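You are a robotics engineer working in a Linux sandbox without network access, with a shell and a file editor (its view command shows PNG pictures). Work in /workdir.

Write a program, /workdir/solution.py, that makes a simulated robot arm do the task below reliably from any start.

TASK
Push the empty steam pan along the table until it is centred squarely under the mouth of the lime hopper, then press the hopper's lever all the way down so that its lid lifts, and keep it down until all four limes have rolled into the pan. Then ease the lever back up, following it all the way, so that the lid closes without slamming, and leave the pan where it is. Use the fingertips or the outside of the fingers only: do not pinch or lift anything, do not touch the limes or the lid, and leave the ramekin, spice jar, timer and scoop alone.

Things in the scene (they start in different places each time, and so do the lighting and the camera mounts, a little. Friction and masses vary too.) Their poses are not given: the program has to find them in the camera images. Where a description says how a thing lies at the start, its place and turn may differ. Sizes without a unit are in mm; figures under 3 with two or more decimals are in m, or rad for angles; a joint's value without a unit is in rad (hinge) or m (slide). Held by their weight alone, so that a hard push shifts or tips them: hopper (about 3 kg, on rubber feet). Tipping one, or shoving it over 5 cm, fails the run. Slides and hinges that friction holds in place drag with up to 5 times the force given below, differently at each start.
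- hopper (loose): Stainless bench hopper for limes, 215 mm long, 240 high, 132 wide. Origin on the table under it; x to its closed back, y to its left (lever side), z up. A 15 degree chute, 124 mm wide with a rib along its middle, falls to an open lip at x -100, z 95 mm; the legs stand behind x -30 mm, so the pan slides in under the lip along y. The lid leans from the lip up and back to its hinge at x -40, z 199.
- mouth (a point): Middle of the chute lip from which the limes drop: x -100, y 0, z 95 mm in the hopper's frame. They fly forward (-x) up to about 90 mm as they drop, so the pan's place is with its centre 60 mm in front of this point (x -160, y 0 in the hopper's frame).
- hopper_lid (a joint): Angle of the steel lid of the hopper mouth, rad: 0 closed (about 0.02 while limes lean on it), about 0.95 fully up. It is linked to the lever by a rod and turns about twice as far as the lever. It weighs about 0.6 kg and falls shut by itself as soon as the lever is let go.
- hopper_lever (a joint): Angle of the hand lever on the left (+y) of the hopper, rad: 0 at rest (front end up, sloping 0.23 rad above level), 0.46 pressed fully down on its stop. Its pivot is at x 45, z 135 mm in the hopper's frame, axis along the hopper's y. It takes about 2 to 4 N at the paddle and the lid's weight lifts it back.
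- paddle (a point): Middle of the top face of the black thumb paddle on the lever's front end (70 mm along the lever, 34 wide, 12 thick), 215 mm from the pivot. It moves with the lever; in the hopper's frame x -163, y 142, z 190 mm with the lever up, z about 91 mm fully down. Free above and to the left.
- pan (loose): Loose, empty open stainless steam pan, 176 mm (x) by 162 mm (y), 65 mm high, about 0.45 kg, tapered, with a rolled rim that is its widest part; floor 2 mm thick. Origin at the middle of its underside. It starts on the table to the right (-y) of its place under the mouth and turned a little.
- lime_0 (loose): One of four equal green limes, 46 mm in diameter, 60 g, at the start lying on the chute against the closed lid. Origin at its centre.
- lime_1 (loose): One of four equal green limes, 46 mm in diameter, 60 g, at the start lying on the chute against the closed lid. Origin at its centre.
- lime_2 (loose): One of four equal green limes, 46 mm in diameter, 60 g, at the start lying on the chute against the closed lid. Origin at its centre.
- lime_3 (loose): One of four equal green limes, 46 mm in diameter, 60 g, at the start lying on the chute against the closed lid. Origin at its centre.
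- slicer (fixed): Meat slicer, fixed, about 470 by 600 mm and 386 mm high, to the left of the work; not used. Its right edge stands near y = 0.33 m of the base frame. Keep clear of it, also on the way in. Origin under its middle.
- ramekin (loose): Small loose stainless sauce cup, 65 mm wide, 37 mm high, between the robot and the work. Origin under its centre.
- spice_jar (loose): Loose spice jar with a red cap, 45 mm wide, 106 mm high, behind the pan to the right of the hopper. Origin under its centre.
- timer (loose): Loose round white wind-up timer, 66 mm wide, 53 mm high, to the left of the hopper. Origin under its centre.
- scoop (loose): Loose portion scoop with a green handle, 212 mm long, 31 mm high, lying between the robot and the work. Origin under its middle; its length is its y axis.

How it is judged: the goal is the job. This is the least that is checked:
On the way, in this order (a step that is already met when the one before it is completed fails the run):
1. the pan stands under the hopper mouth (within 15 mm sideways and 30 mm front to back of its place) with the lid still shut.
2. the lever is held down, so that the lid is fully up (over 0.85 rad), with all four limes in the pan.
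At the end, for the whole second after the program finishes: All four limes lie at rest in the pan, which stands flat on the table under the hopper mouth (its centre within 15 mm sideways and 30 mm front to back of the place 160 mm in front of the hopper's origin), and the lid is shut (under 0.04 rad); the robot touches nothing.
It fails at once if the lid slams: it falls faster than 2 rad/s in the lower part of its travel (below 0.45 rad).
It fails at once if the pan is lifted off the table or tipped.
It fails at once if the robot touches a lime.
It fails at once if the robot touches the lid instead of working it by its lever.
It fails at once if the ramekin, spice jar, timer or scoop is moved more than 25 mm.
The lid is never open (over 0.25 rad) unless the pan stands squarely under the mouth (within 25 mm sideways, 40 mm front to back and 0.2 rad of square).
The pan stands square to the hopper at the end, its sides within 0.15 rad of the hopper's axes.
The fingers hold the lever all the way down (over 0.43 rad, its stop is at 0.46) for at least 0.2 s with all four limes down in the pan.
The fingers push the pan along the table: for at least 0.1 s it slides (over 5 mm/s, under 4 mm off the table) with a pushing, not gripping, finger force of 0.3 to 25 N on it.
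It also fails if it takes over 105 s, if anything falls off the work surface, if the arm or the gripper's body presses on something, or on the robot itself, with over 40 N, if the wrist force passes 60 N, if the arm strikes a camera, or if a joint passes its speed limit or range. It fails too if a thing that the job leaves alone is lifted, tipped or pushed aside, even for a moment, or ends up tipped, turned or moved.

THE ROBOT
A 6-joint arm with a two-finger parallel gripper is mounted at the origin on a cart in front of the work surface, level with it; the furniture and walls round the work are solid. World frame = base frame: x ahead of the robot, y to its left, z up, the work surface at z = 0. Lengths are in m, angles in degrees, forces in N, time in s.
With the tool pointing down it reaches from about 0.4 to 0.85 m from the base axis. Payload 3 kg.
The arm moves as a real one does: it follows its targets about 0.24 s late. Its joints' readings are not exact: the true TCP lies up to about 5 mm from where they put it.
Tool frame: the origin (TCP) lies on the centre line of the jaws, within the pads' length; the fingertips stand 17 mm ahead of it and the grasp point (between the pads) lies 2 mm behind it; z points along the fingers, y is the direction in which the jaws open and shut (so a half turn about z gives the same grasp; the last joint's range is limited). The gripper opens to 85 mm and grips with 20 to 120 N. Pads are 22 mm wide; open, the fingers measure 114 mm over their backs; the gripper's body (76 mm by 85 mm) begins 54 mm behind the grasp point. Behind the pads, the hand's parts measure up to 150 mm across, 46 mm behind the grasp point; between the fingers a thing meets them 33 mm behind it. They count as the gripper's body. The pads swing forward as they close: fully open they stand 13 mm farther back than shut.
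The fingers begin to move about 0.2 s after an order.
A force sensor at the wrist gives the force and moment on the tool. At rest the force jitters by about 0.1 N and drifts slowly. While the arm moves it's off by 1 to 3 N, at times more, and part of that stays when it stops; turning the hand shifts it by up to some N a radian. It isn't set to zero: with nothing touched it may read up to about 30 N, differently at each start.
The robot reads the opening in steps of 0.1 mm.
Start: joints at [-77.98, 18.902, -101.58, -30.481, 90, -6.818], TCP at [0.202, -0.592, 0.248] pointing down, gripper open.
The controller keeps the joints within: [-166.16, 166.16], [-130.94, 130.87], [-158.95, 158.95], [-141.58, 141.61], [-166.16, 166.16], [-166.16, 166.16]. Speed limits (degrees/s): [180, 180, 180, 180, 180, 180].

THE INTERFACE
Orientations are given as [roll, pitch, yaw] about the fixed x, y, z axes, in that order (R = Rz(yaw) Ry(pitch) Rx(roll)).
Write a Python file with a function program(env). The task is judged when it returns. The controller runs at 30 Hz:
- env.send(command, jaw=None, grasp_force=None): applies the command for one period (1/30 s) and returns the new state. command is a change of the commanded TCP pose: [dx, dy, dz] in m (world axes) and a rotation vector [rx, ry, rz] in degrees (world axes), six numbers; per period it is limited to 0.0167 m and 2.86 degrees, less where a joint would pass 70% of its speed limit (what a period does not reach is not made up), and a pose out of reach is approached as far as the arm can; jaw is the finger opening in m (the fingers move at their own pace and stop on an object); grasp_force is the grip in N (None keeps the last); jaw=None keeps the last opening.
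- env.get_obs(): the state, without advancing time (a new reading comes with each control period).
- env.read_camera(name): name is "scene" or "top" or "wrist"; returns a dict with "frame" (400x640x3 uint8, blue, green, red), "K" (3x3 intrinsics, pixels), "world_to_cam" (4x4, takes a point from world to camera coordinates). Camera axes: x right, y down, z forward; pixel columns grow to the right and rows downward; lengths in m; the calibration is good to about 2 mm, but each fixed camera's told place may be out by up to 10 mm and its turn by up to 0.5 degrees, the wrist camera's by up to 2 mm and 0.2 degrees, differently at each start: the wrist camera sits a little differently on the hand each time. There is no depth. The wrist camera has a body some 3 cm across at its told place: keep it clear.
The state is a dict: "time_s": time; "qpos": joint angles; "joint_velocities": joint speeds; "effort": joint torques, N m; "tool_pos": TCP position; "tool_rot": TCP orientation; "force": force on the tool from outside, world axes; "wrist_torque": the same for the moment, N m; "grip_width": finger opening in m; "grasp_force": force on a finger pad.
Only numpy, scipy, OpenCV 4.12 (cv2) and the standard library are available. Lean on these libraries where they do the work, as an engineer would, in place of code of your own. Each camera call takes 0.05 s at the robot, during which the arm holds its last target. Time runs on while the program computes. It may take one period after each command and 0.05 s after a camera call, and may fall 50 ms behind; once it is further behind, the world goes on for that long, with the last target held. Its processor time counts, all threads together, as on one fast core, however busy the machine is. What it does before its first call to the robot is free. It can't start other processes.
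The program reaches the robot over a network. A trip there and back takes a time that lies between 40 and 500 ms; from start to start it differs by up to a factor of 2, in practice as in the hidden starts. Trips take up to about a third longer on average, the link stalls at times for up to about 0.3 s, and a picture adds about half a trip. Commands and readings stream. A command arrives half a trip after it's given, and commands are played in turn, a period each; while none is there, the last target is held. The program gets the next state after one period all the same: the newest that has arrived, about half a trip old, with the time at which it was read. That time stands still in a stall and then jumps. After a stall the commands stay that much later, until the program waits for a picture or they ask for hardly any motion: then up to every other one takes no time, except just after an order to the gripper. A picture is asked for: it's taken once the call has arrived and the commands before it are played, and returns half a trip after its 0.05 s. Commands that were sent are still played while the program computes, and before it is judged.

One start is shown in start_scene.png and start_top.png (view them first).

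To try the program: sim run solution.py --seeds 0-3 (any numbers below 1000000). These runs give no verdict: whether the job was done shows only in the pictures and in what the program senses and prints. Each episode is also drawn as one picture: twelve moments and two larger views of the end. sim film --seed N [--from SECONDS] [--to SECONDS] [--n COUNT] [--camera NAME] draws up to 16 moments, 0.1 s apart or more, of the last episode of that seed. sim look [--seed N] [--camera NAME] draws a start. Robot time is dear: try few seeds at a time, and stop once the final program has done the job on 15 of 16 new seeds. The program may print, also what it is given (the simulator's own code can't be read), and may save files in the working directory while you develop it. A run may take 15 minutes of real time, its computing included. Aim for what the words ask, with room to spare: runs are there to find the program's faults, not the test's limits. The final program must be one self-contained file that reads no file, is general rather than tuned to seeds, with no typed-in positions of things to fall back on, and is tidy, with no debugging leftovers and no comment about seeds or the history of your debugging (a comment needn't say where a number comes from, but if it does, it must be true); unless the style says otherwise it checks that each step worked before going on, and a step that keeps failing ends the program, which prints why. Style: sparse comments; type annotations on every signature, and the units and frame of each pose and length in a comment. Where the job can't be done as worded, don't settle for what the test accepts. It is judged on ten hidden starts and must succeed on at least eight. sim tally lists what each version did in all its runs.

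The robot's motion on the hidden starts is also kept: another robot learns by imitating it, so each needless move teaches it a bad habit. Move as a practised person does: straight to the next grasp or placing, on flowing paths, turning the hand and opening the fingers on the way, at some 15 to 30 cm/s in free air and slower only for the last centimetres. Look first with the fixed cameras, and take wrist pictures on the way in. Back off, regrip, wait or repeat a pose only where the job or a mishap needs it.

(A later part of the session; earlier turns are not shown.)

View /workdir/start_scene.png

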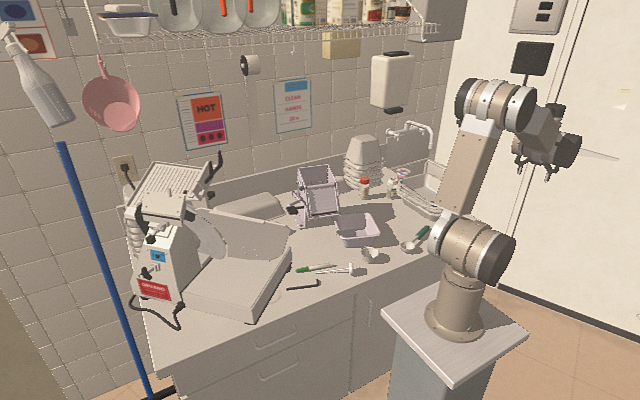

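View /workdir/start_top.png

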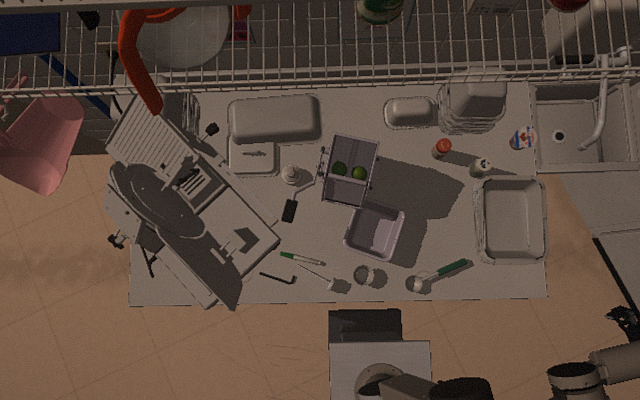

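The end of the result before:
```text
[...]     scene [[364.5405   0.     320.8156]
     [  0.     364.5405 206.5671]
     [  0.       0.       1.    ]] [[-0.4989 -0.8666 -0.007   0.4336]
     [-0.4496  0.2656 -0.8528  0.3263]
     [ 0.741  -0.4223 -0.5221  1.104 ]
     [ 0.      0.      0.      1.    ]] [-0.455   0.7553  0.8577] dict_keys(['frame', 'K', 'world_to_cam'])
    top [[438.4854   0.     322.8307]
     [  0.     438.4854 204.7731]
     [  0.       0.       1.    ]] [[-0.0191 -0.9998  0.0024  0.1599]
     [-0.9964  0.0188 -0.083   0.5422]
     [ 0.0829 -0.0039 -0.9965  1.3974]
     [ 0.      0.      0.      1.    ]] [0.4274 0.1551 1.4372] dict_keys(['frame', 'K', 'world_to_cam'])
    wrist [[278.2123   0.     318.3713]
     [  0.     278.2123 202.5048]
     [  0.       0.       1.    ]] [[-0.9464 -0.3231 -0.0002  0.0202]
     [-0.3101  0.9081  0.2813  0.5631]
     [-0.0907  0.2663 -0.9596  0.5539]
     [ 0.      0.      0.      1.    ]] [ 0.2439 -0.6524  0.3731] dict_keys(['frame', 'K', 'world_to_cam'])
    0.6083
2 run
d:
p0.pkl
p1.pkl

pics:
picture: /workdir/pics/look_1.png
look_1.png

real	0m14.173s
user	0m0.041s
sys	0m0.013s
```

```bash
cd /workdir; for s in 3 4 5 6 7 8 9; do sim look --seed $s --camera top; done; sim look --seed 3; python3 -c "
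import cv2,pickle,numpy as np
ims=[cv2.imread(f'pics/look_{i}.png') for i in range(1,10)]
print([i.shape for i in ims])
rows=[]
for k in (0,1):
    d=pickle.load(open(f'd/p{k}.pkl','rb'))
    a=cv2.resize(d['top']['frame'][110:310,250:470],None,fx=4,fy=4,interpolation=cv2.INTER_CUBIC)
    b=cv2.resize(d['scene']['frame'][140:300,260:420],None,fx=5,fy=5,interpolation=cv2.INTER_CUBIC)
    rows.append(np.hstack([a,b]))
    cv2.imwrite(f'w{k}.png',d['wrist']['frame'])
cv2.imwrite('v.png',np.vstack(rows))
"
```

View /workdir/v.png

View /workdir/w0.png

```text
picture: /workdir/pics/look_2.png
picture: /workdir/pics/look_3.png
picture: /workdir/pics/look_4.png
picture: /workdir/pics/look_5.png
picture: /workdir/pics/look_6.png
picture: /workdir/pics/look_7.png
picture: /workdir/pics/look_8.png
picture: /workdir/pics/look_9.png
[(400, 640, 3), (400, 640, 3), (400, 640, 3), (400, 640, 3), (400, 640, 3), (400, 640, 3), (400, 640, 3), (400, 640, 3), (400, 640, 3)]
```

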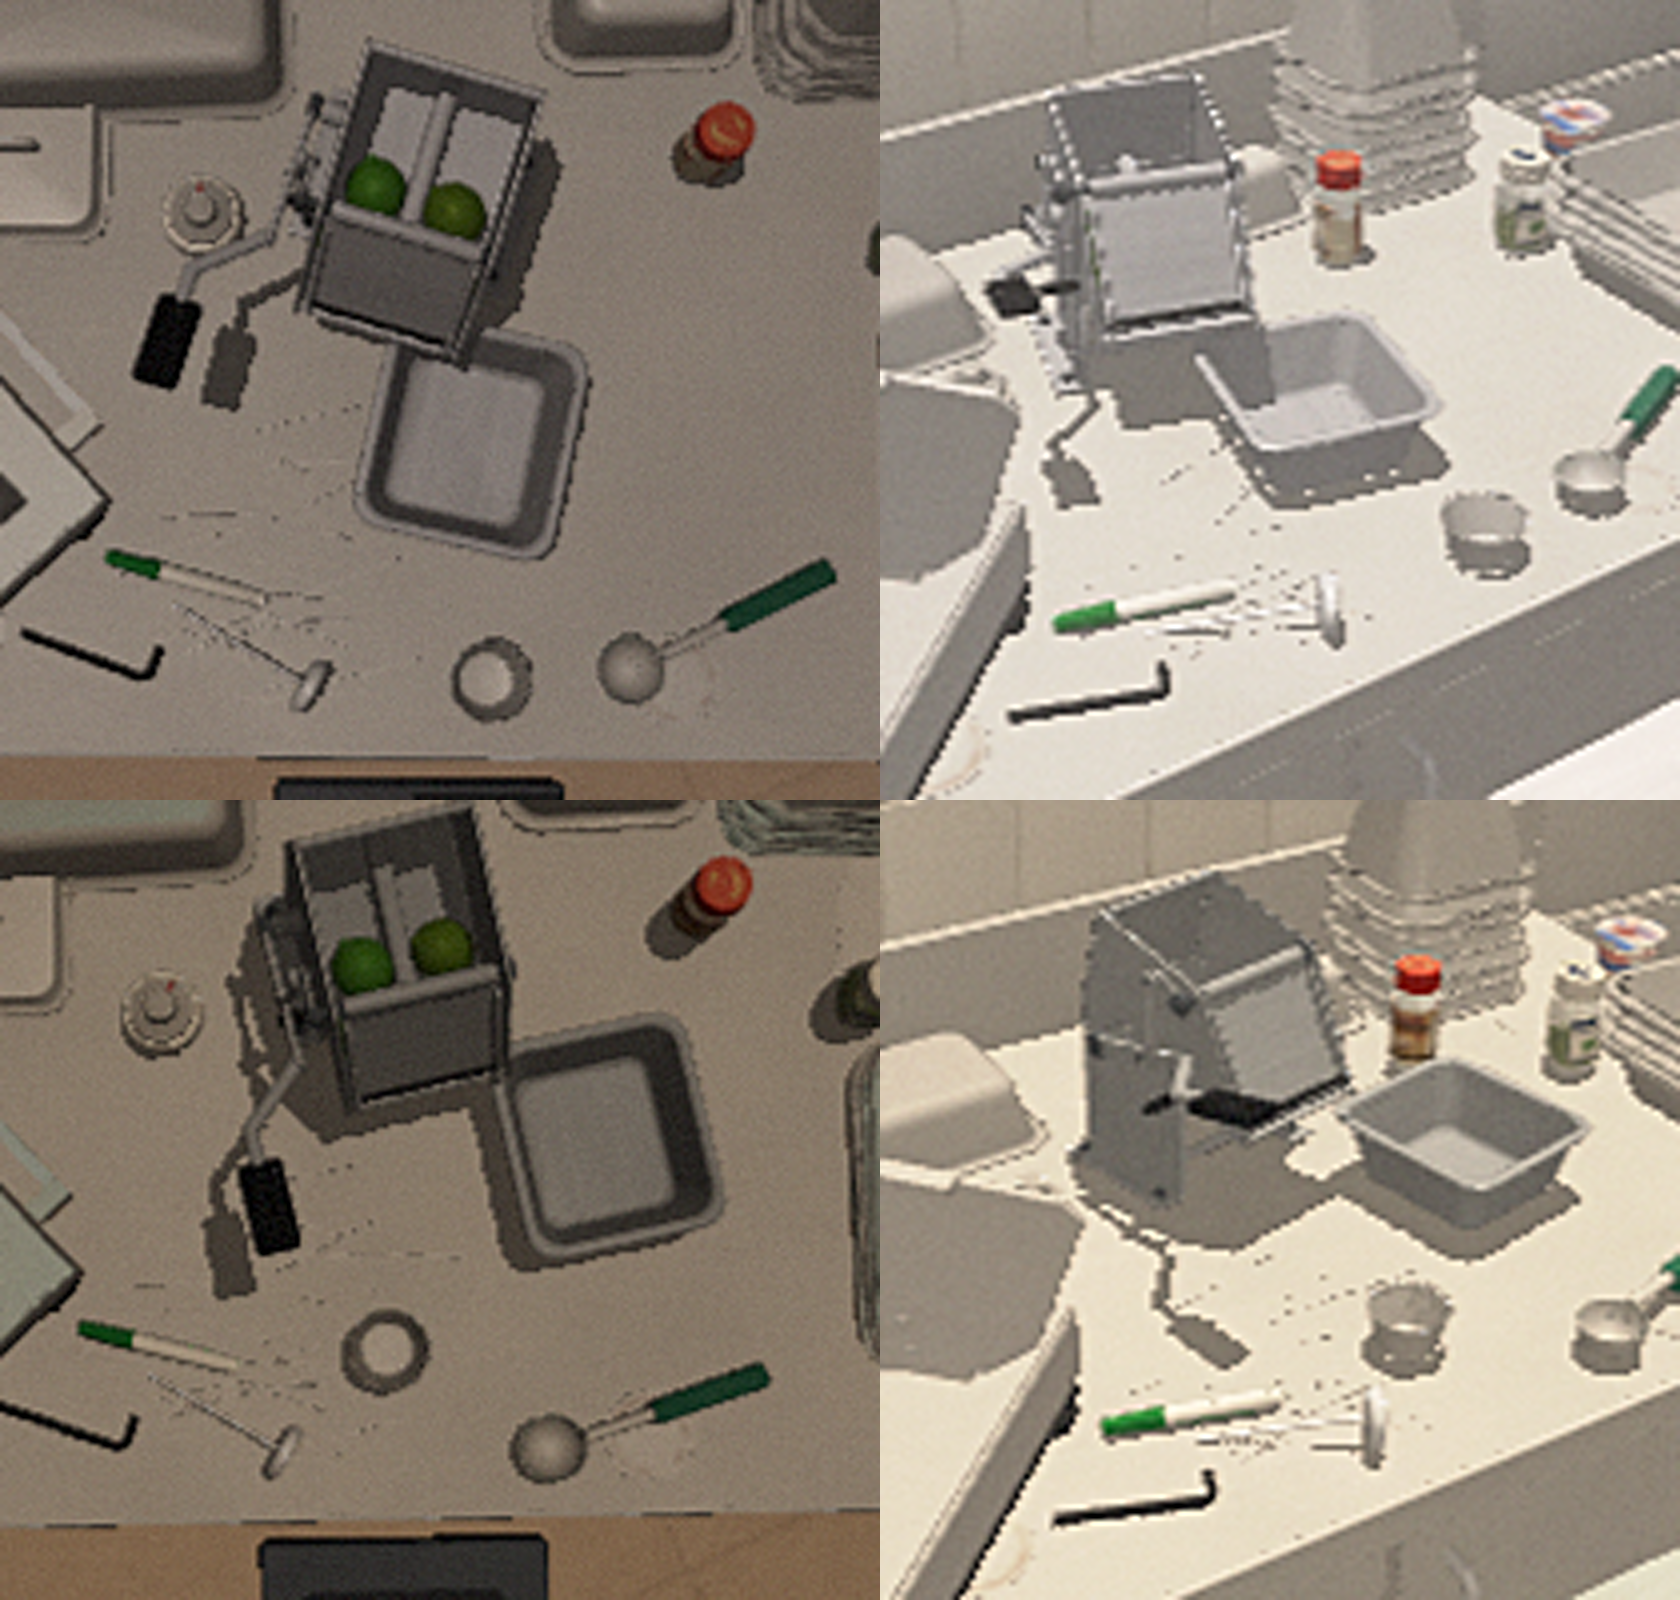

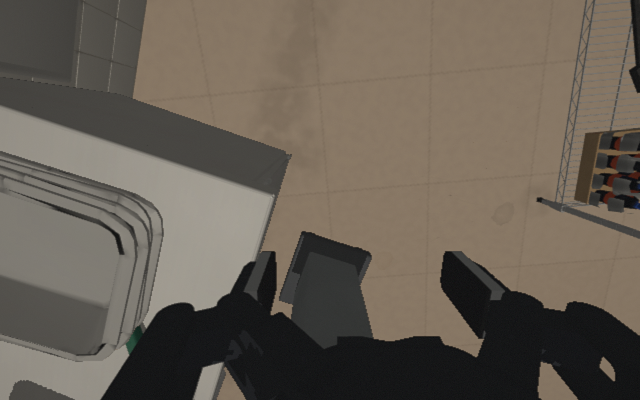

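```bash
cd /workdir; python3 -c "
import cv2,pickle,numpy as np
ims=[cv2.imread(f'pics/look_{i}.png') for i in range(1,9)]+[cv2.imread('start_top.png')]
ims=[cv2.resize(i[80:320,240:560],None,fx=2,fy=2,interpolation=cv2.INTER_CUBIC) for i in ims]
cv2.imwrite('v.png',np.vstack([np.hstack(ims[i:i+3]) for i in (0,3,6)]))
"
```

View /workdir/v.png

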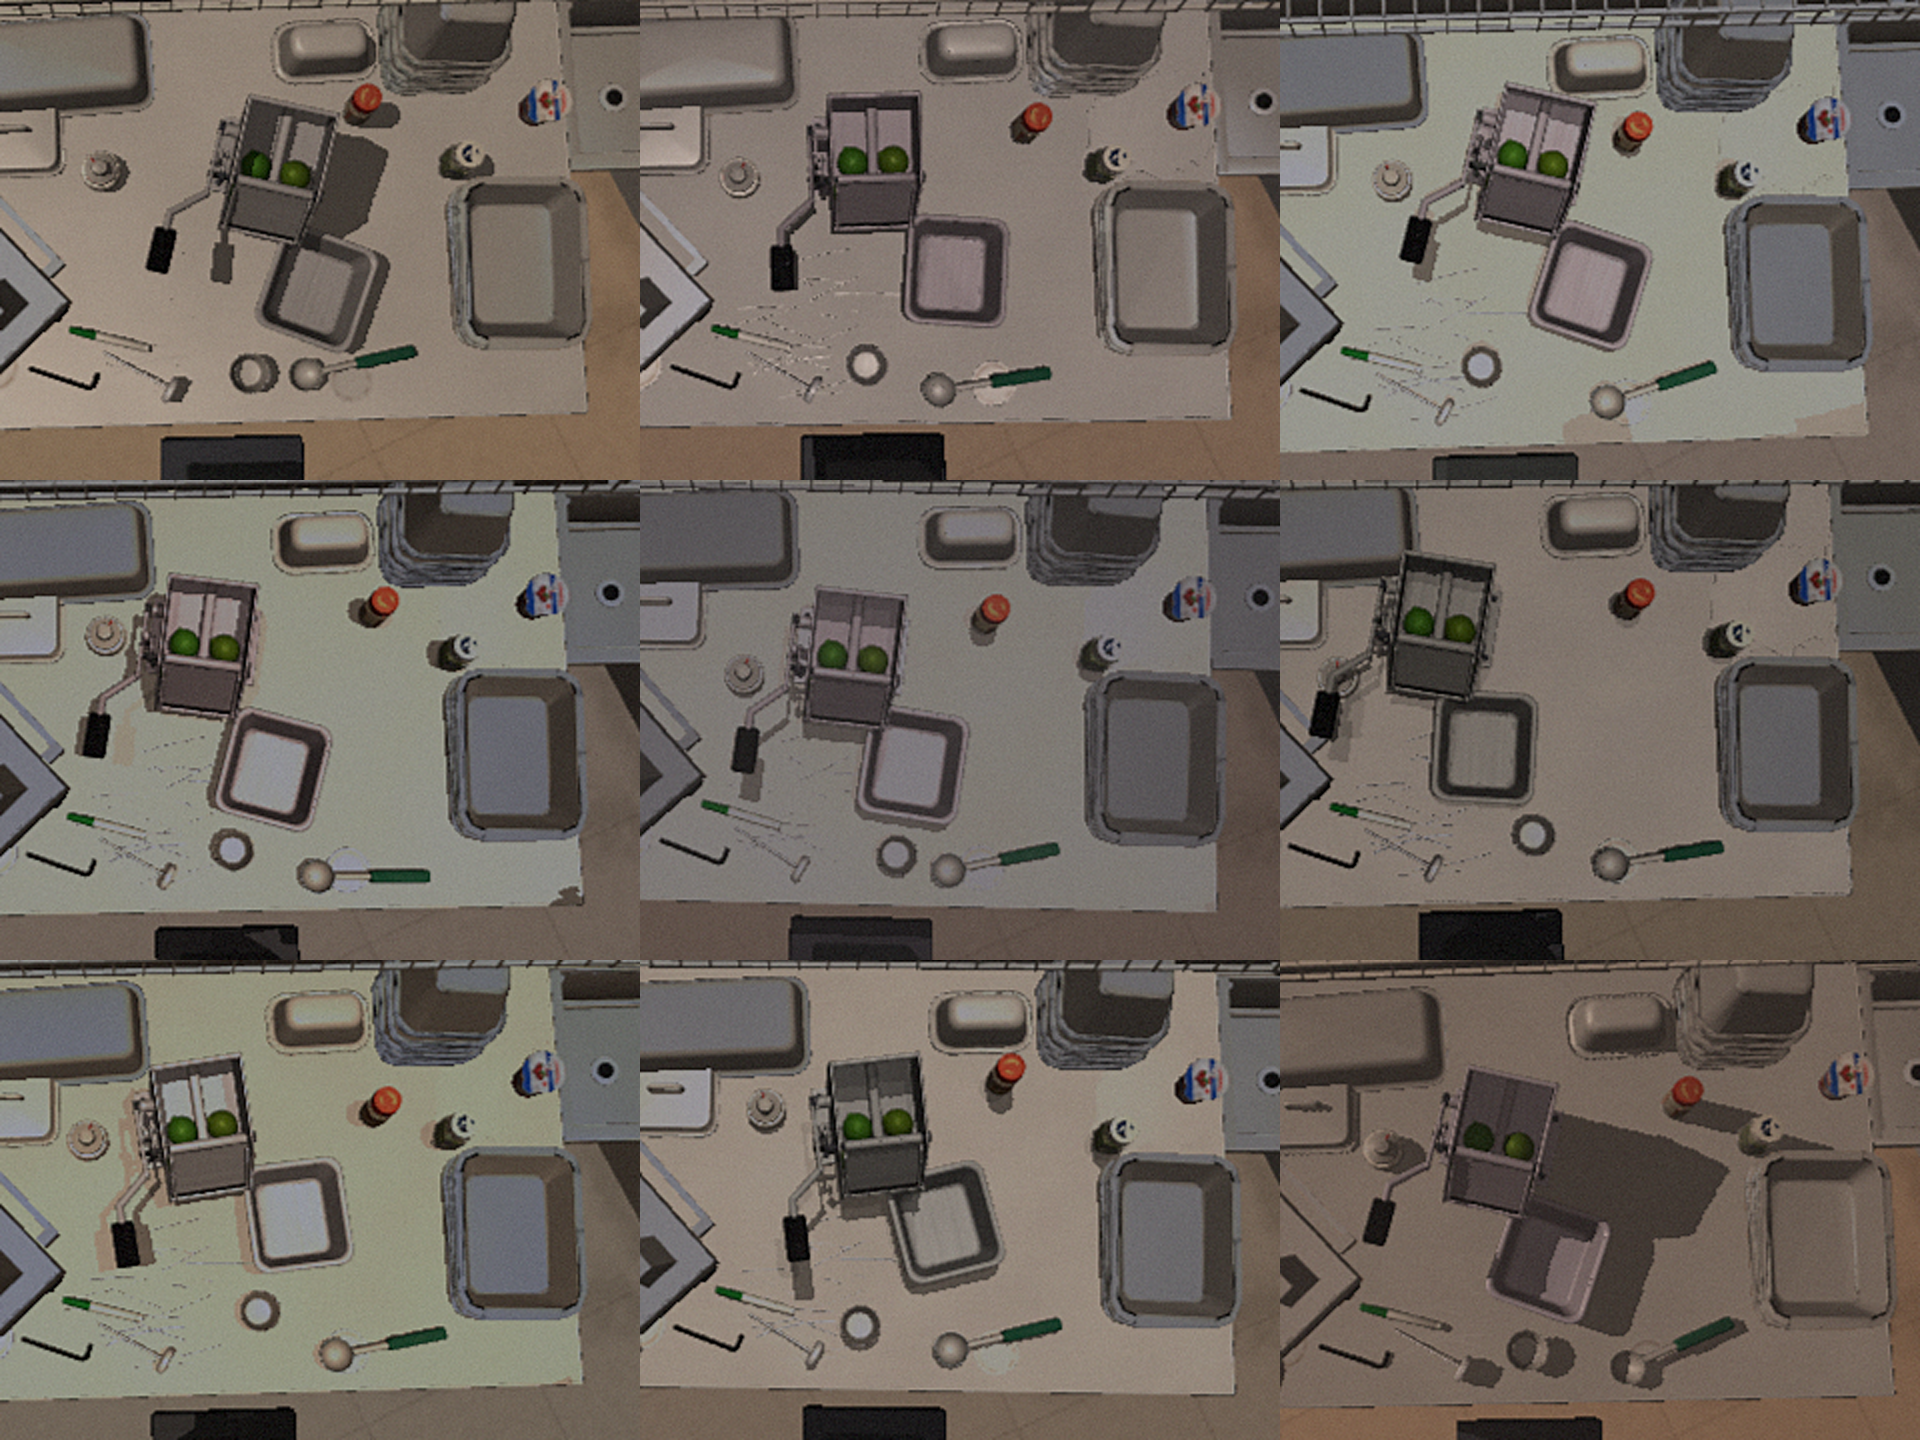

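```bash
cd /workdir; cat > probe2.py <<'E'
import numpy as np, cv2, pickle, os, time
from scipy.spatial.transform import Rotation as Ro
def down(yaw,lean=0): return Ro.from_euler('z',yaw,degrees=True)*Ro.from_euler('y',lean,degrees=True)*Ro.from_euler('x',180,degrees=True)
def program(env):
    out={'top':env.read_camera('top'),'scene':env.read_camera('scene'),'w':[], 'log':[]}
    o=env.get_obs(); p=o['tool_pos'].copy(); R=Ro.from_euler('xyz',o['tool_rot'],degrees=True); a=np.array([o['tool_rot'][2],0.])
    def go(q,b,T):
        nonlocal p,R,a
        p0,a0=p.copy(),a.copy(); n=int(T*30)
        for i in range(1,n+1):
            s=i/n; s=s*s*(3-2*s)
            pn=p0+s*(np.array(q)-p0); a=a0+s*(np.array(b)-a0); Rn=down(*a)
            o=env.send(np.r_[pn-p,(Rn*R.inv()).as_rotvec(degrees=True)]); p,R=pn,Rn
            out['log'].append((p.copy(),a.copy(),o))
        c0=env.read_camera('wrist')
        for i in range(20): o=env.send(np.zeros(6)); out['log'].append((p.copy(),a.copy(),o))
        c=env.read_camera('wrist'); c['obs']=env.get_obs(); c['moving']=c0; out['w'].append(c)
        print(np.round(p,4),np.round(o['tool_pos']-p,4),np.round(o['tool_rot'],2),np.round(o['qpos']),np.round(o['force'],1),o['time_s'])
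    go([0.50,-0.15,0.27],[90,0],3.6)
    go([0.48,-0.12,0.20],[90,-15],1.2)
    go([0.47,0.05,0.28],[45,0],1.5)
    go([0.50,0.20,0.28],[0,0],1.5)
    out['top2']=env.read_camera('top'); out['scene2']=env.read_camera('scene')
    go([0.45,0.10,0.28],[0,-25],1.5)
    k=len([f for f in os.listdir('/workdir/d') if f.startswith('q')])
    pickle.dump(out,open(f'/workdir/d/q{k}.pkl','wb'))
E
sim run probe2.py --seeds 0-1; python3 -c "
import cv2,pickle,numpy as np
rows=[]
for k in (0,1):
    d=pickle.load(open(f'd/q{k}.pkl','rb'))
    f=[w['frame'] for w in d['w']]+[d['scene2']['frame']]
    rows+=[np.hstack(f[:3]),np.hstack(f[3:])]
cv2.imwrite('v.png',np.vstack(rows))
"
```

View /workdir/v.png

```text
seed 0: ran (16.55 s)
  peaks (forces smoothed over 0.04 s; joint_speed as a share of its limit): {'wrist_N': 1.04, 'joint_speed': 0.38}
  printed:
    [ 0.5  -0.15  0.27] [ 0.     -0.0002  0.0006] [ 1.7998e+02 -7.0000e-02  8.9990e+01] [ -25.    2. -118.  -30.   90. -115.] [  0.4  -1.3 -12.1] 4.7833
    [ 0.48 -0.12  0.2 ] [ 0.0001 -0.0002  0.0006] [179.99 -15.06  90.  ] [ -28.    6. -125.  -33.  103. -119.] [  0.5  -0.9 -12.6] 7.0333
    [0.47 0.05 0.28] [ 0.     -0.0002  0.0003] [-1.7998e+02 -8.0000e-02  4.5010e+01] [  -3.   -7. -124.  -27.   90.  -48.] [ -1.3   1.4 -11.9] 9.575
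    [0.5  0.2  0.28] [-0.0001 -0.0003  0.0006] [ 1.7999e+02 -5.0000e-02  1.0000e-02] [  14.    4. -114.  -28.   90.   14.] [ -0.7   4.8 -11.8] 12.1167
    [0.45 0.1  0.28] [ 0.0001 -0.0002  0.0008] [ 1.7997e+02 -2.5090e+01 -1.0000e-02] [   4.   -2. -149.  -82.   88.    4.] [ -0.5   4.8 -13.4] 15.025
seed 1: ran (17.12 s)
  peaks (forces smoothed over 0.04 s; joint_speed as a share of its limit): {'wrist_N': 1.04, 'joint_speed': 0.38}
  printed:
    [ 0.5  -0.15  0.27] [ 0.0001 -0.0002  0.0006] [ 1.7998e+02 -7.0000e-02  9.0000e+01] [ -25.    2. -118.  -30.   90. -115.] [-1.9 -1.5 -3.2] 4.8833
    [ 0.48 -0.12  0.2 ] [ 0.0001 -0.0002  0.0006] [179.99 -15.07  90.  ] [ -28.    6. -125.  -33.  103. -119.] [-1.4 -1.8 -2.1] 7.2167
    [0.47 0.05 0.28] [ 0.     -0.0002  0.0003] [-1.7998e+02 -8.0000e-02  4.5010e+01] [  -3.   -7. -124.  -27.   90.  -48.] [ 0.6 -1.6 -2.7] 9.8333
    [0.5  0.2  0.28] [-0.0001 -0.0003  0.0006] [ 1.7999e+02 -5.0000e-02  1.0000e-02] [  14.    4. -114.  -28.   90.   14.] [ 2.  -3.6 -2.7] 12.4583
    [0.45 0.1  0.28] [ 0.0001 -0.0002  0.0007] [ 1.7997e+02 -2.5090e+01 -1.0000e-02] [   4.   -2. -149.  -82.   88.    4.] [ 1.  -3.4 -2.1] 15.5417
seed 0 drawn, picture: /workdir/pics/film_4_0.png
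seed 1 drawn, picture: /workdir/pics/film_4_1.png
2 run
```

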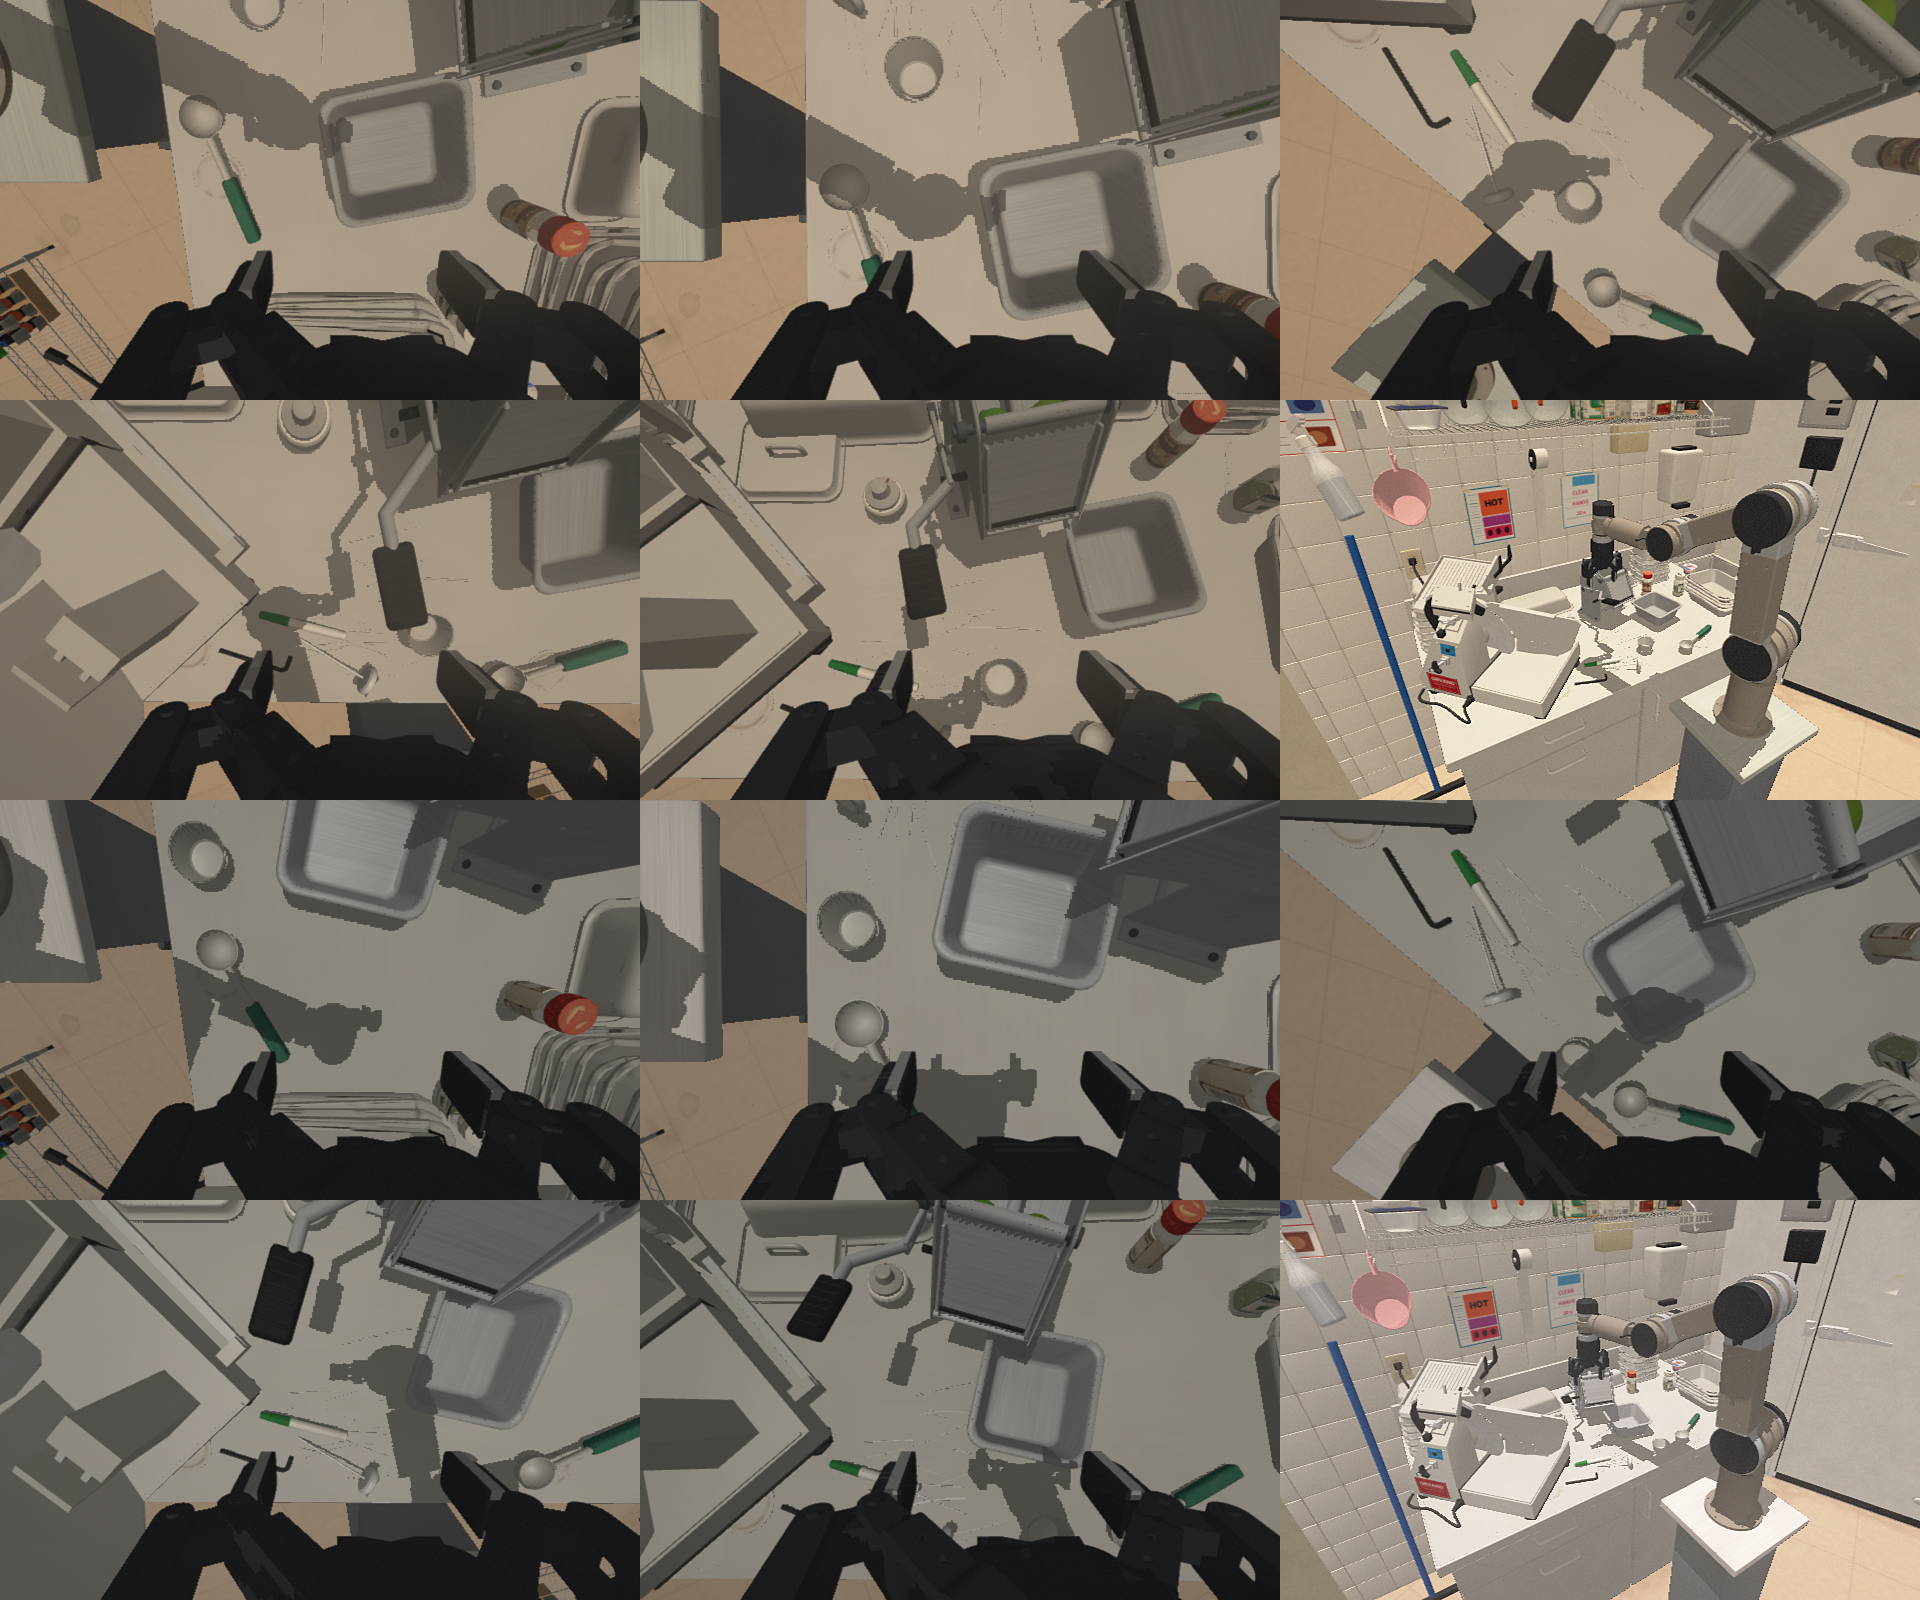

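```bash
cd /workdir; cat > z.py <<'E'
import cv2,pickle,numpy as np
def zoom(f,x0,y0,w,h,s,gain=1.5,step=20):
    a=cv2.resize(cv2.convertScaleAbs(f[y0:y0+h,x0:x0+w],alpha=gain),None,fx=s,fy=s,interpolation=cv2.INTER_CUBIC)
    for x in range((x0//step+1)*step,x0+w,step):
        X=int((x-x0+.5)*s); cv2.line(a,(X,0),(X,8),(0,255,255),1); cv2.putText(a,str(x),(X-12,20),0,.4,(0,255,255),1)
    for y in range((y0//step+1)*step,y0+h,step):
        Y=int((y-y0+.5)*s); cv2.line(a,(0,Y),(8,Y),(0,255,255),1); cv2.putText(a,str(y),(10,Y+4),0,.4,(0,255,255),1)
    return a
E
python3 -c "
from z import *
d=[pickle.load(open(f'd/q{k}.pkl','rb')) for k in (0,1)]
cv2.imwrite('v.png',np.vstack([np.hstack([zoom(d[0]['w'][4]['frame'],240,0,240,200,4),zoom(d[1]['w'][4]['frame'],240,0,240,200,4)]),np.hstack([zoom(d[0]['w'][2]['frame'],380,0,240,200,4),zoom(d[1]['w'][1]['frame'],280,0,240,200,4)])]))
for k in (0,1):
  for w in d[k]['w']: print(np.linalg.inv(w['world_to_cam'])[:3,3]-np.linalg.inv(w['moving']['world_to_cam'])[:3,3])
"
```

View /workdir/v.png

```text
[ 0.00286873  0.00606548 -0.00061568]
[-0.00242909 -0.00070584 -0.00690127]
[0.00464587 0.01702364 0.01040685]
[ 0.00546313  0.00825658 -0.00204344]
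[-0.00950254 -0.01095991 -0.00280827]
[ 0.00286499  0.00607718 -0.00061566]
[-0.00242868 -0.00070548 -0.00689868]
[0.00460588 0.01709649 0.01048457]
[ 0.00545306  0.0082524  -0.00205057]
[-0.00951127 -0.01096159 -0.00277812]
```

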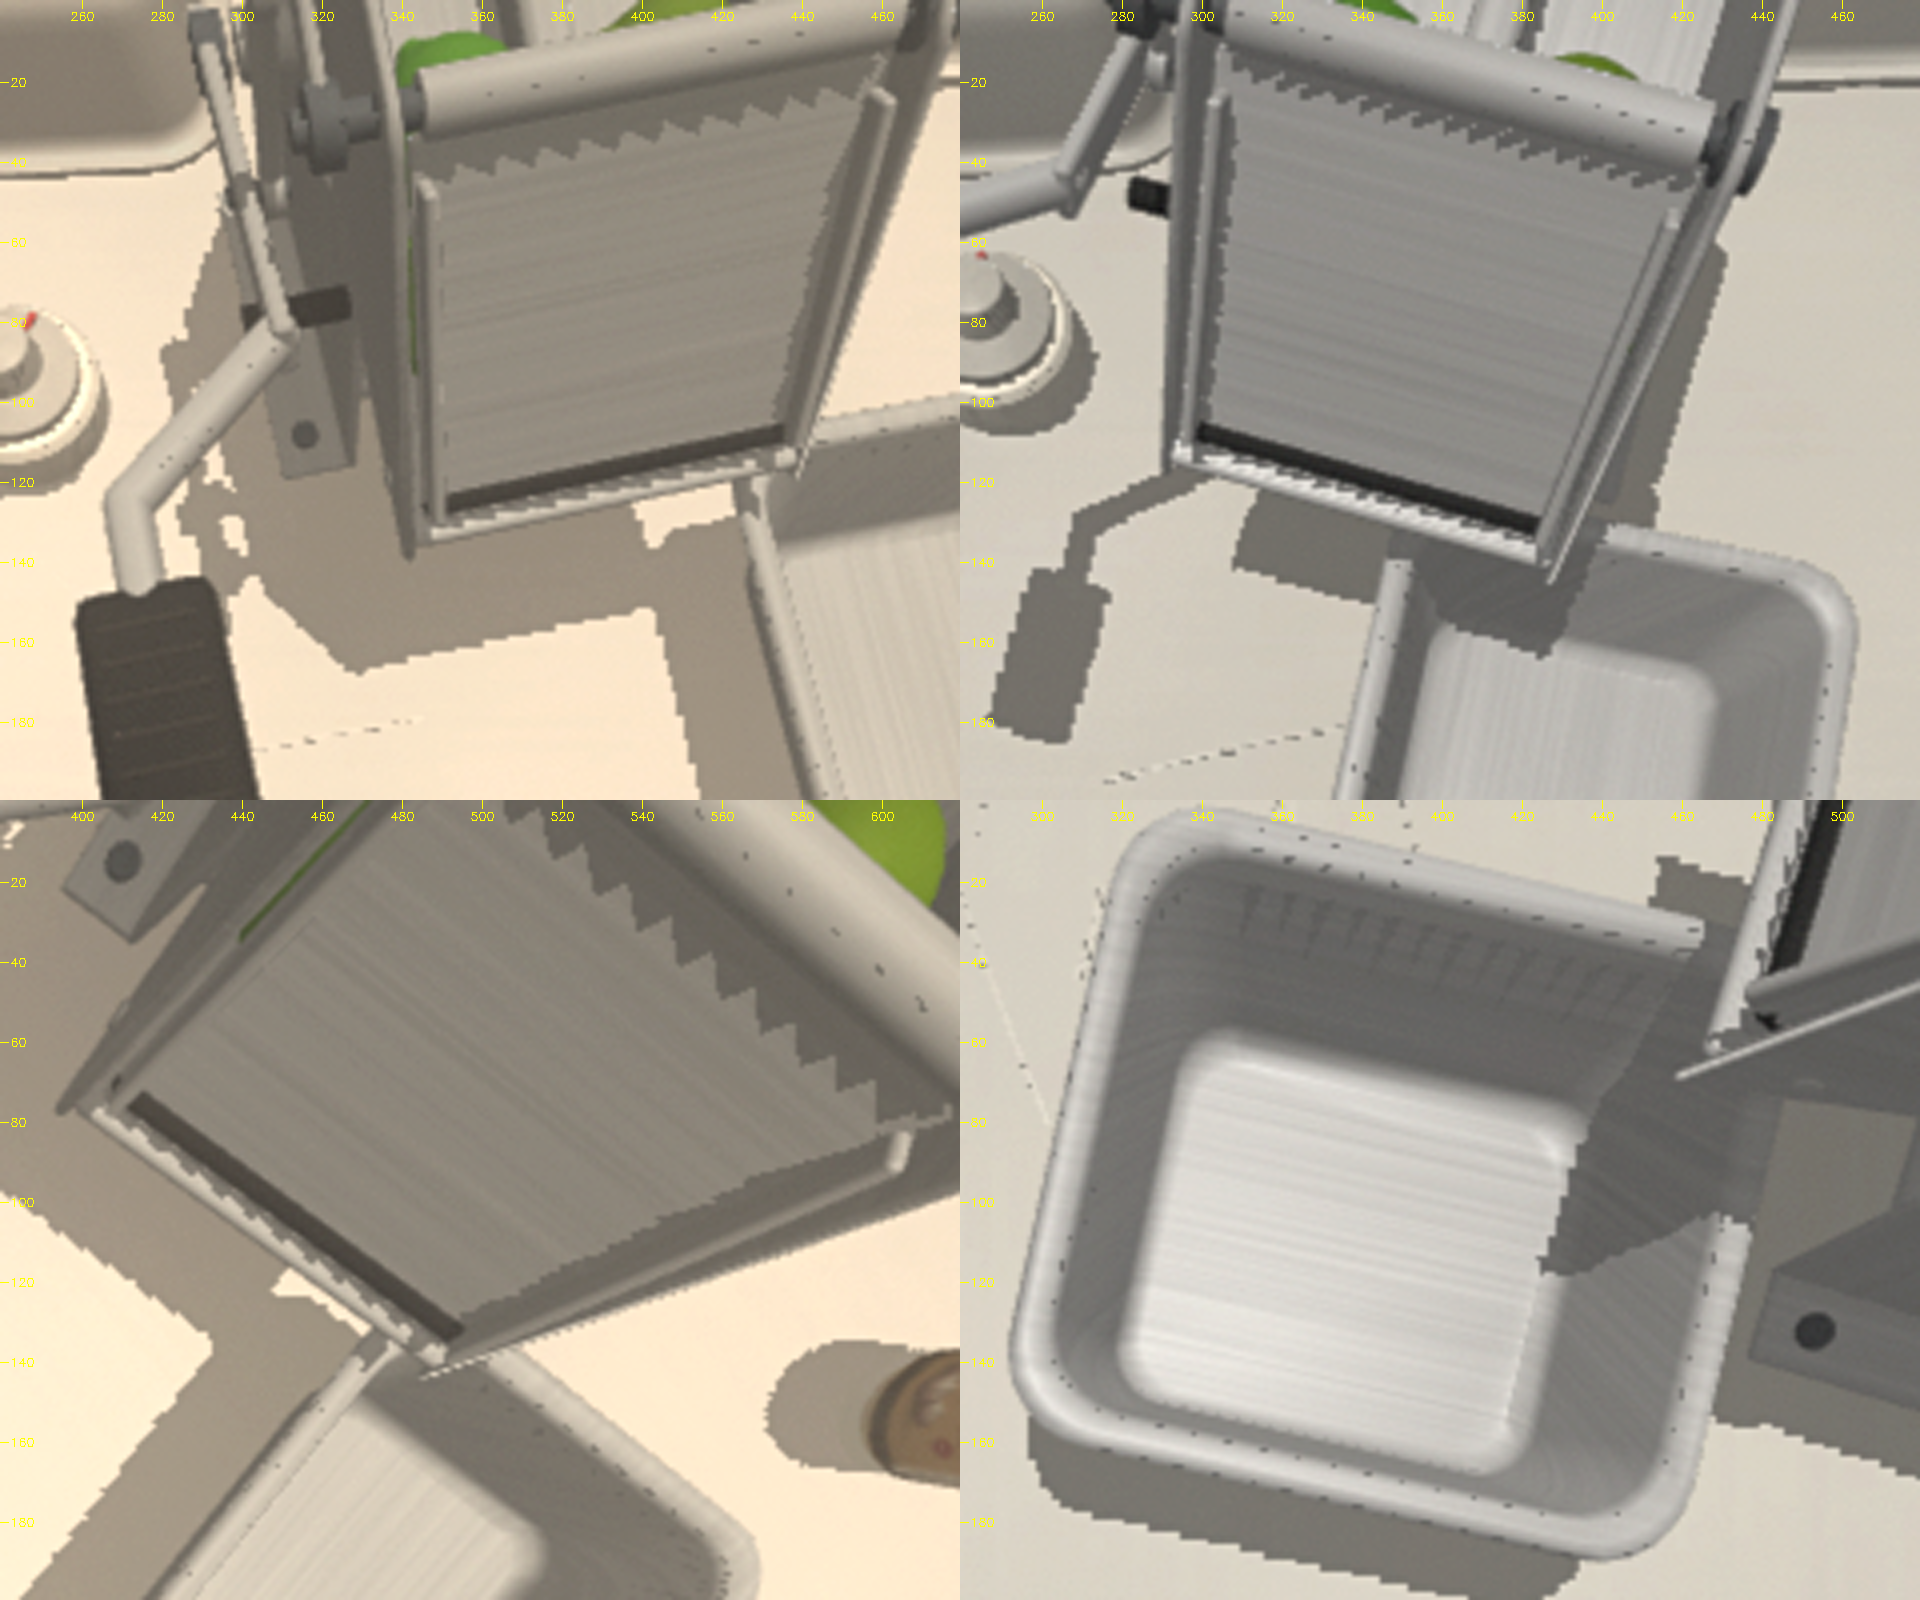

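```bash
cd /workdir; python3 -c "
from z import *
d=[pickle.load(open(f'd/q{k}.pkl','rb')) for k in (0,1)]
cv2.imwrite('v.png',np.vstack([np.hstack([zoom(d[0]['w'][3]['frame'],320,40,240,200,4),zoom(d[0]['w'][2]['frame'],200,0,240,200,4)]),np.hstack([zoom(d[0]['w'][0]['frame'],400,0,240,200,4),zoom(d[0]['top']['frame'],290,100,144,120,8)[:800,:960]])]))
"
```

View /workdir/v.png

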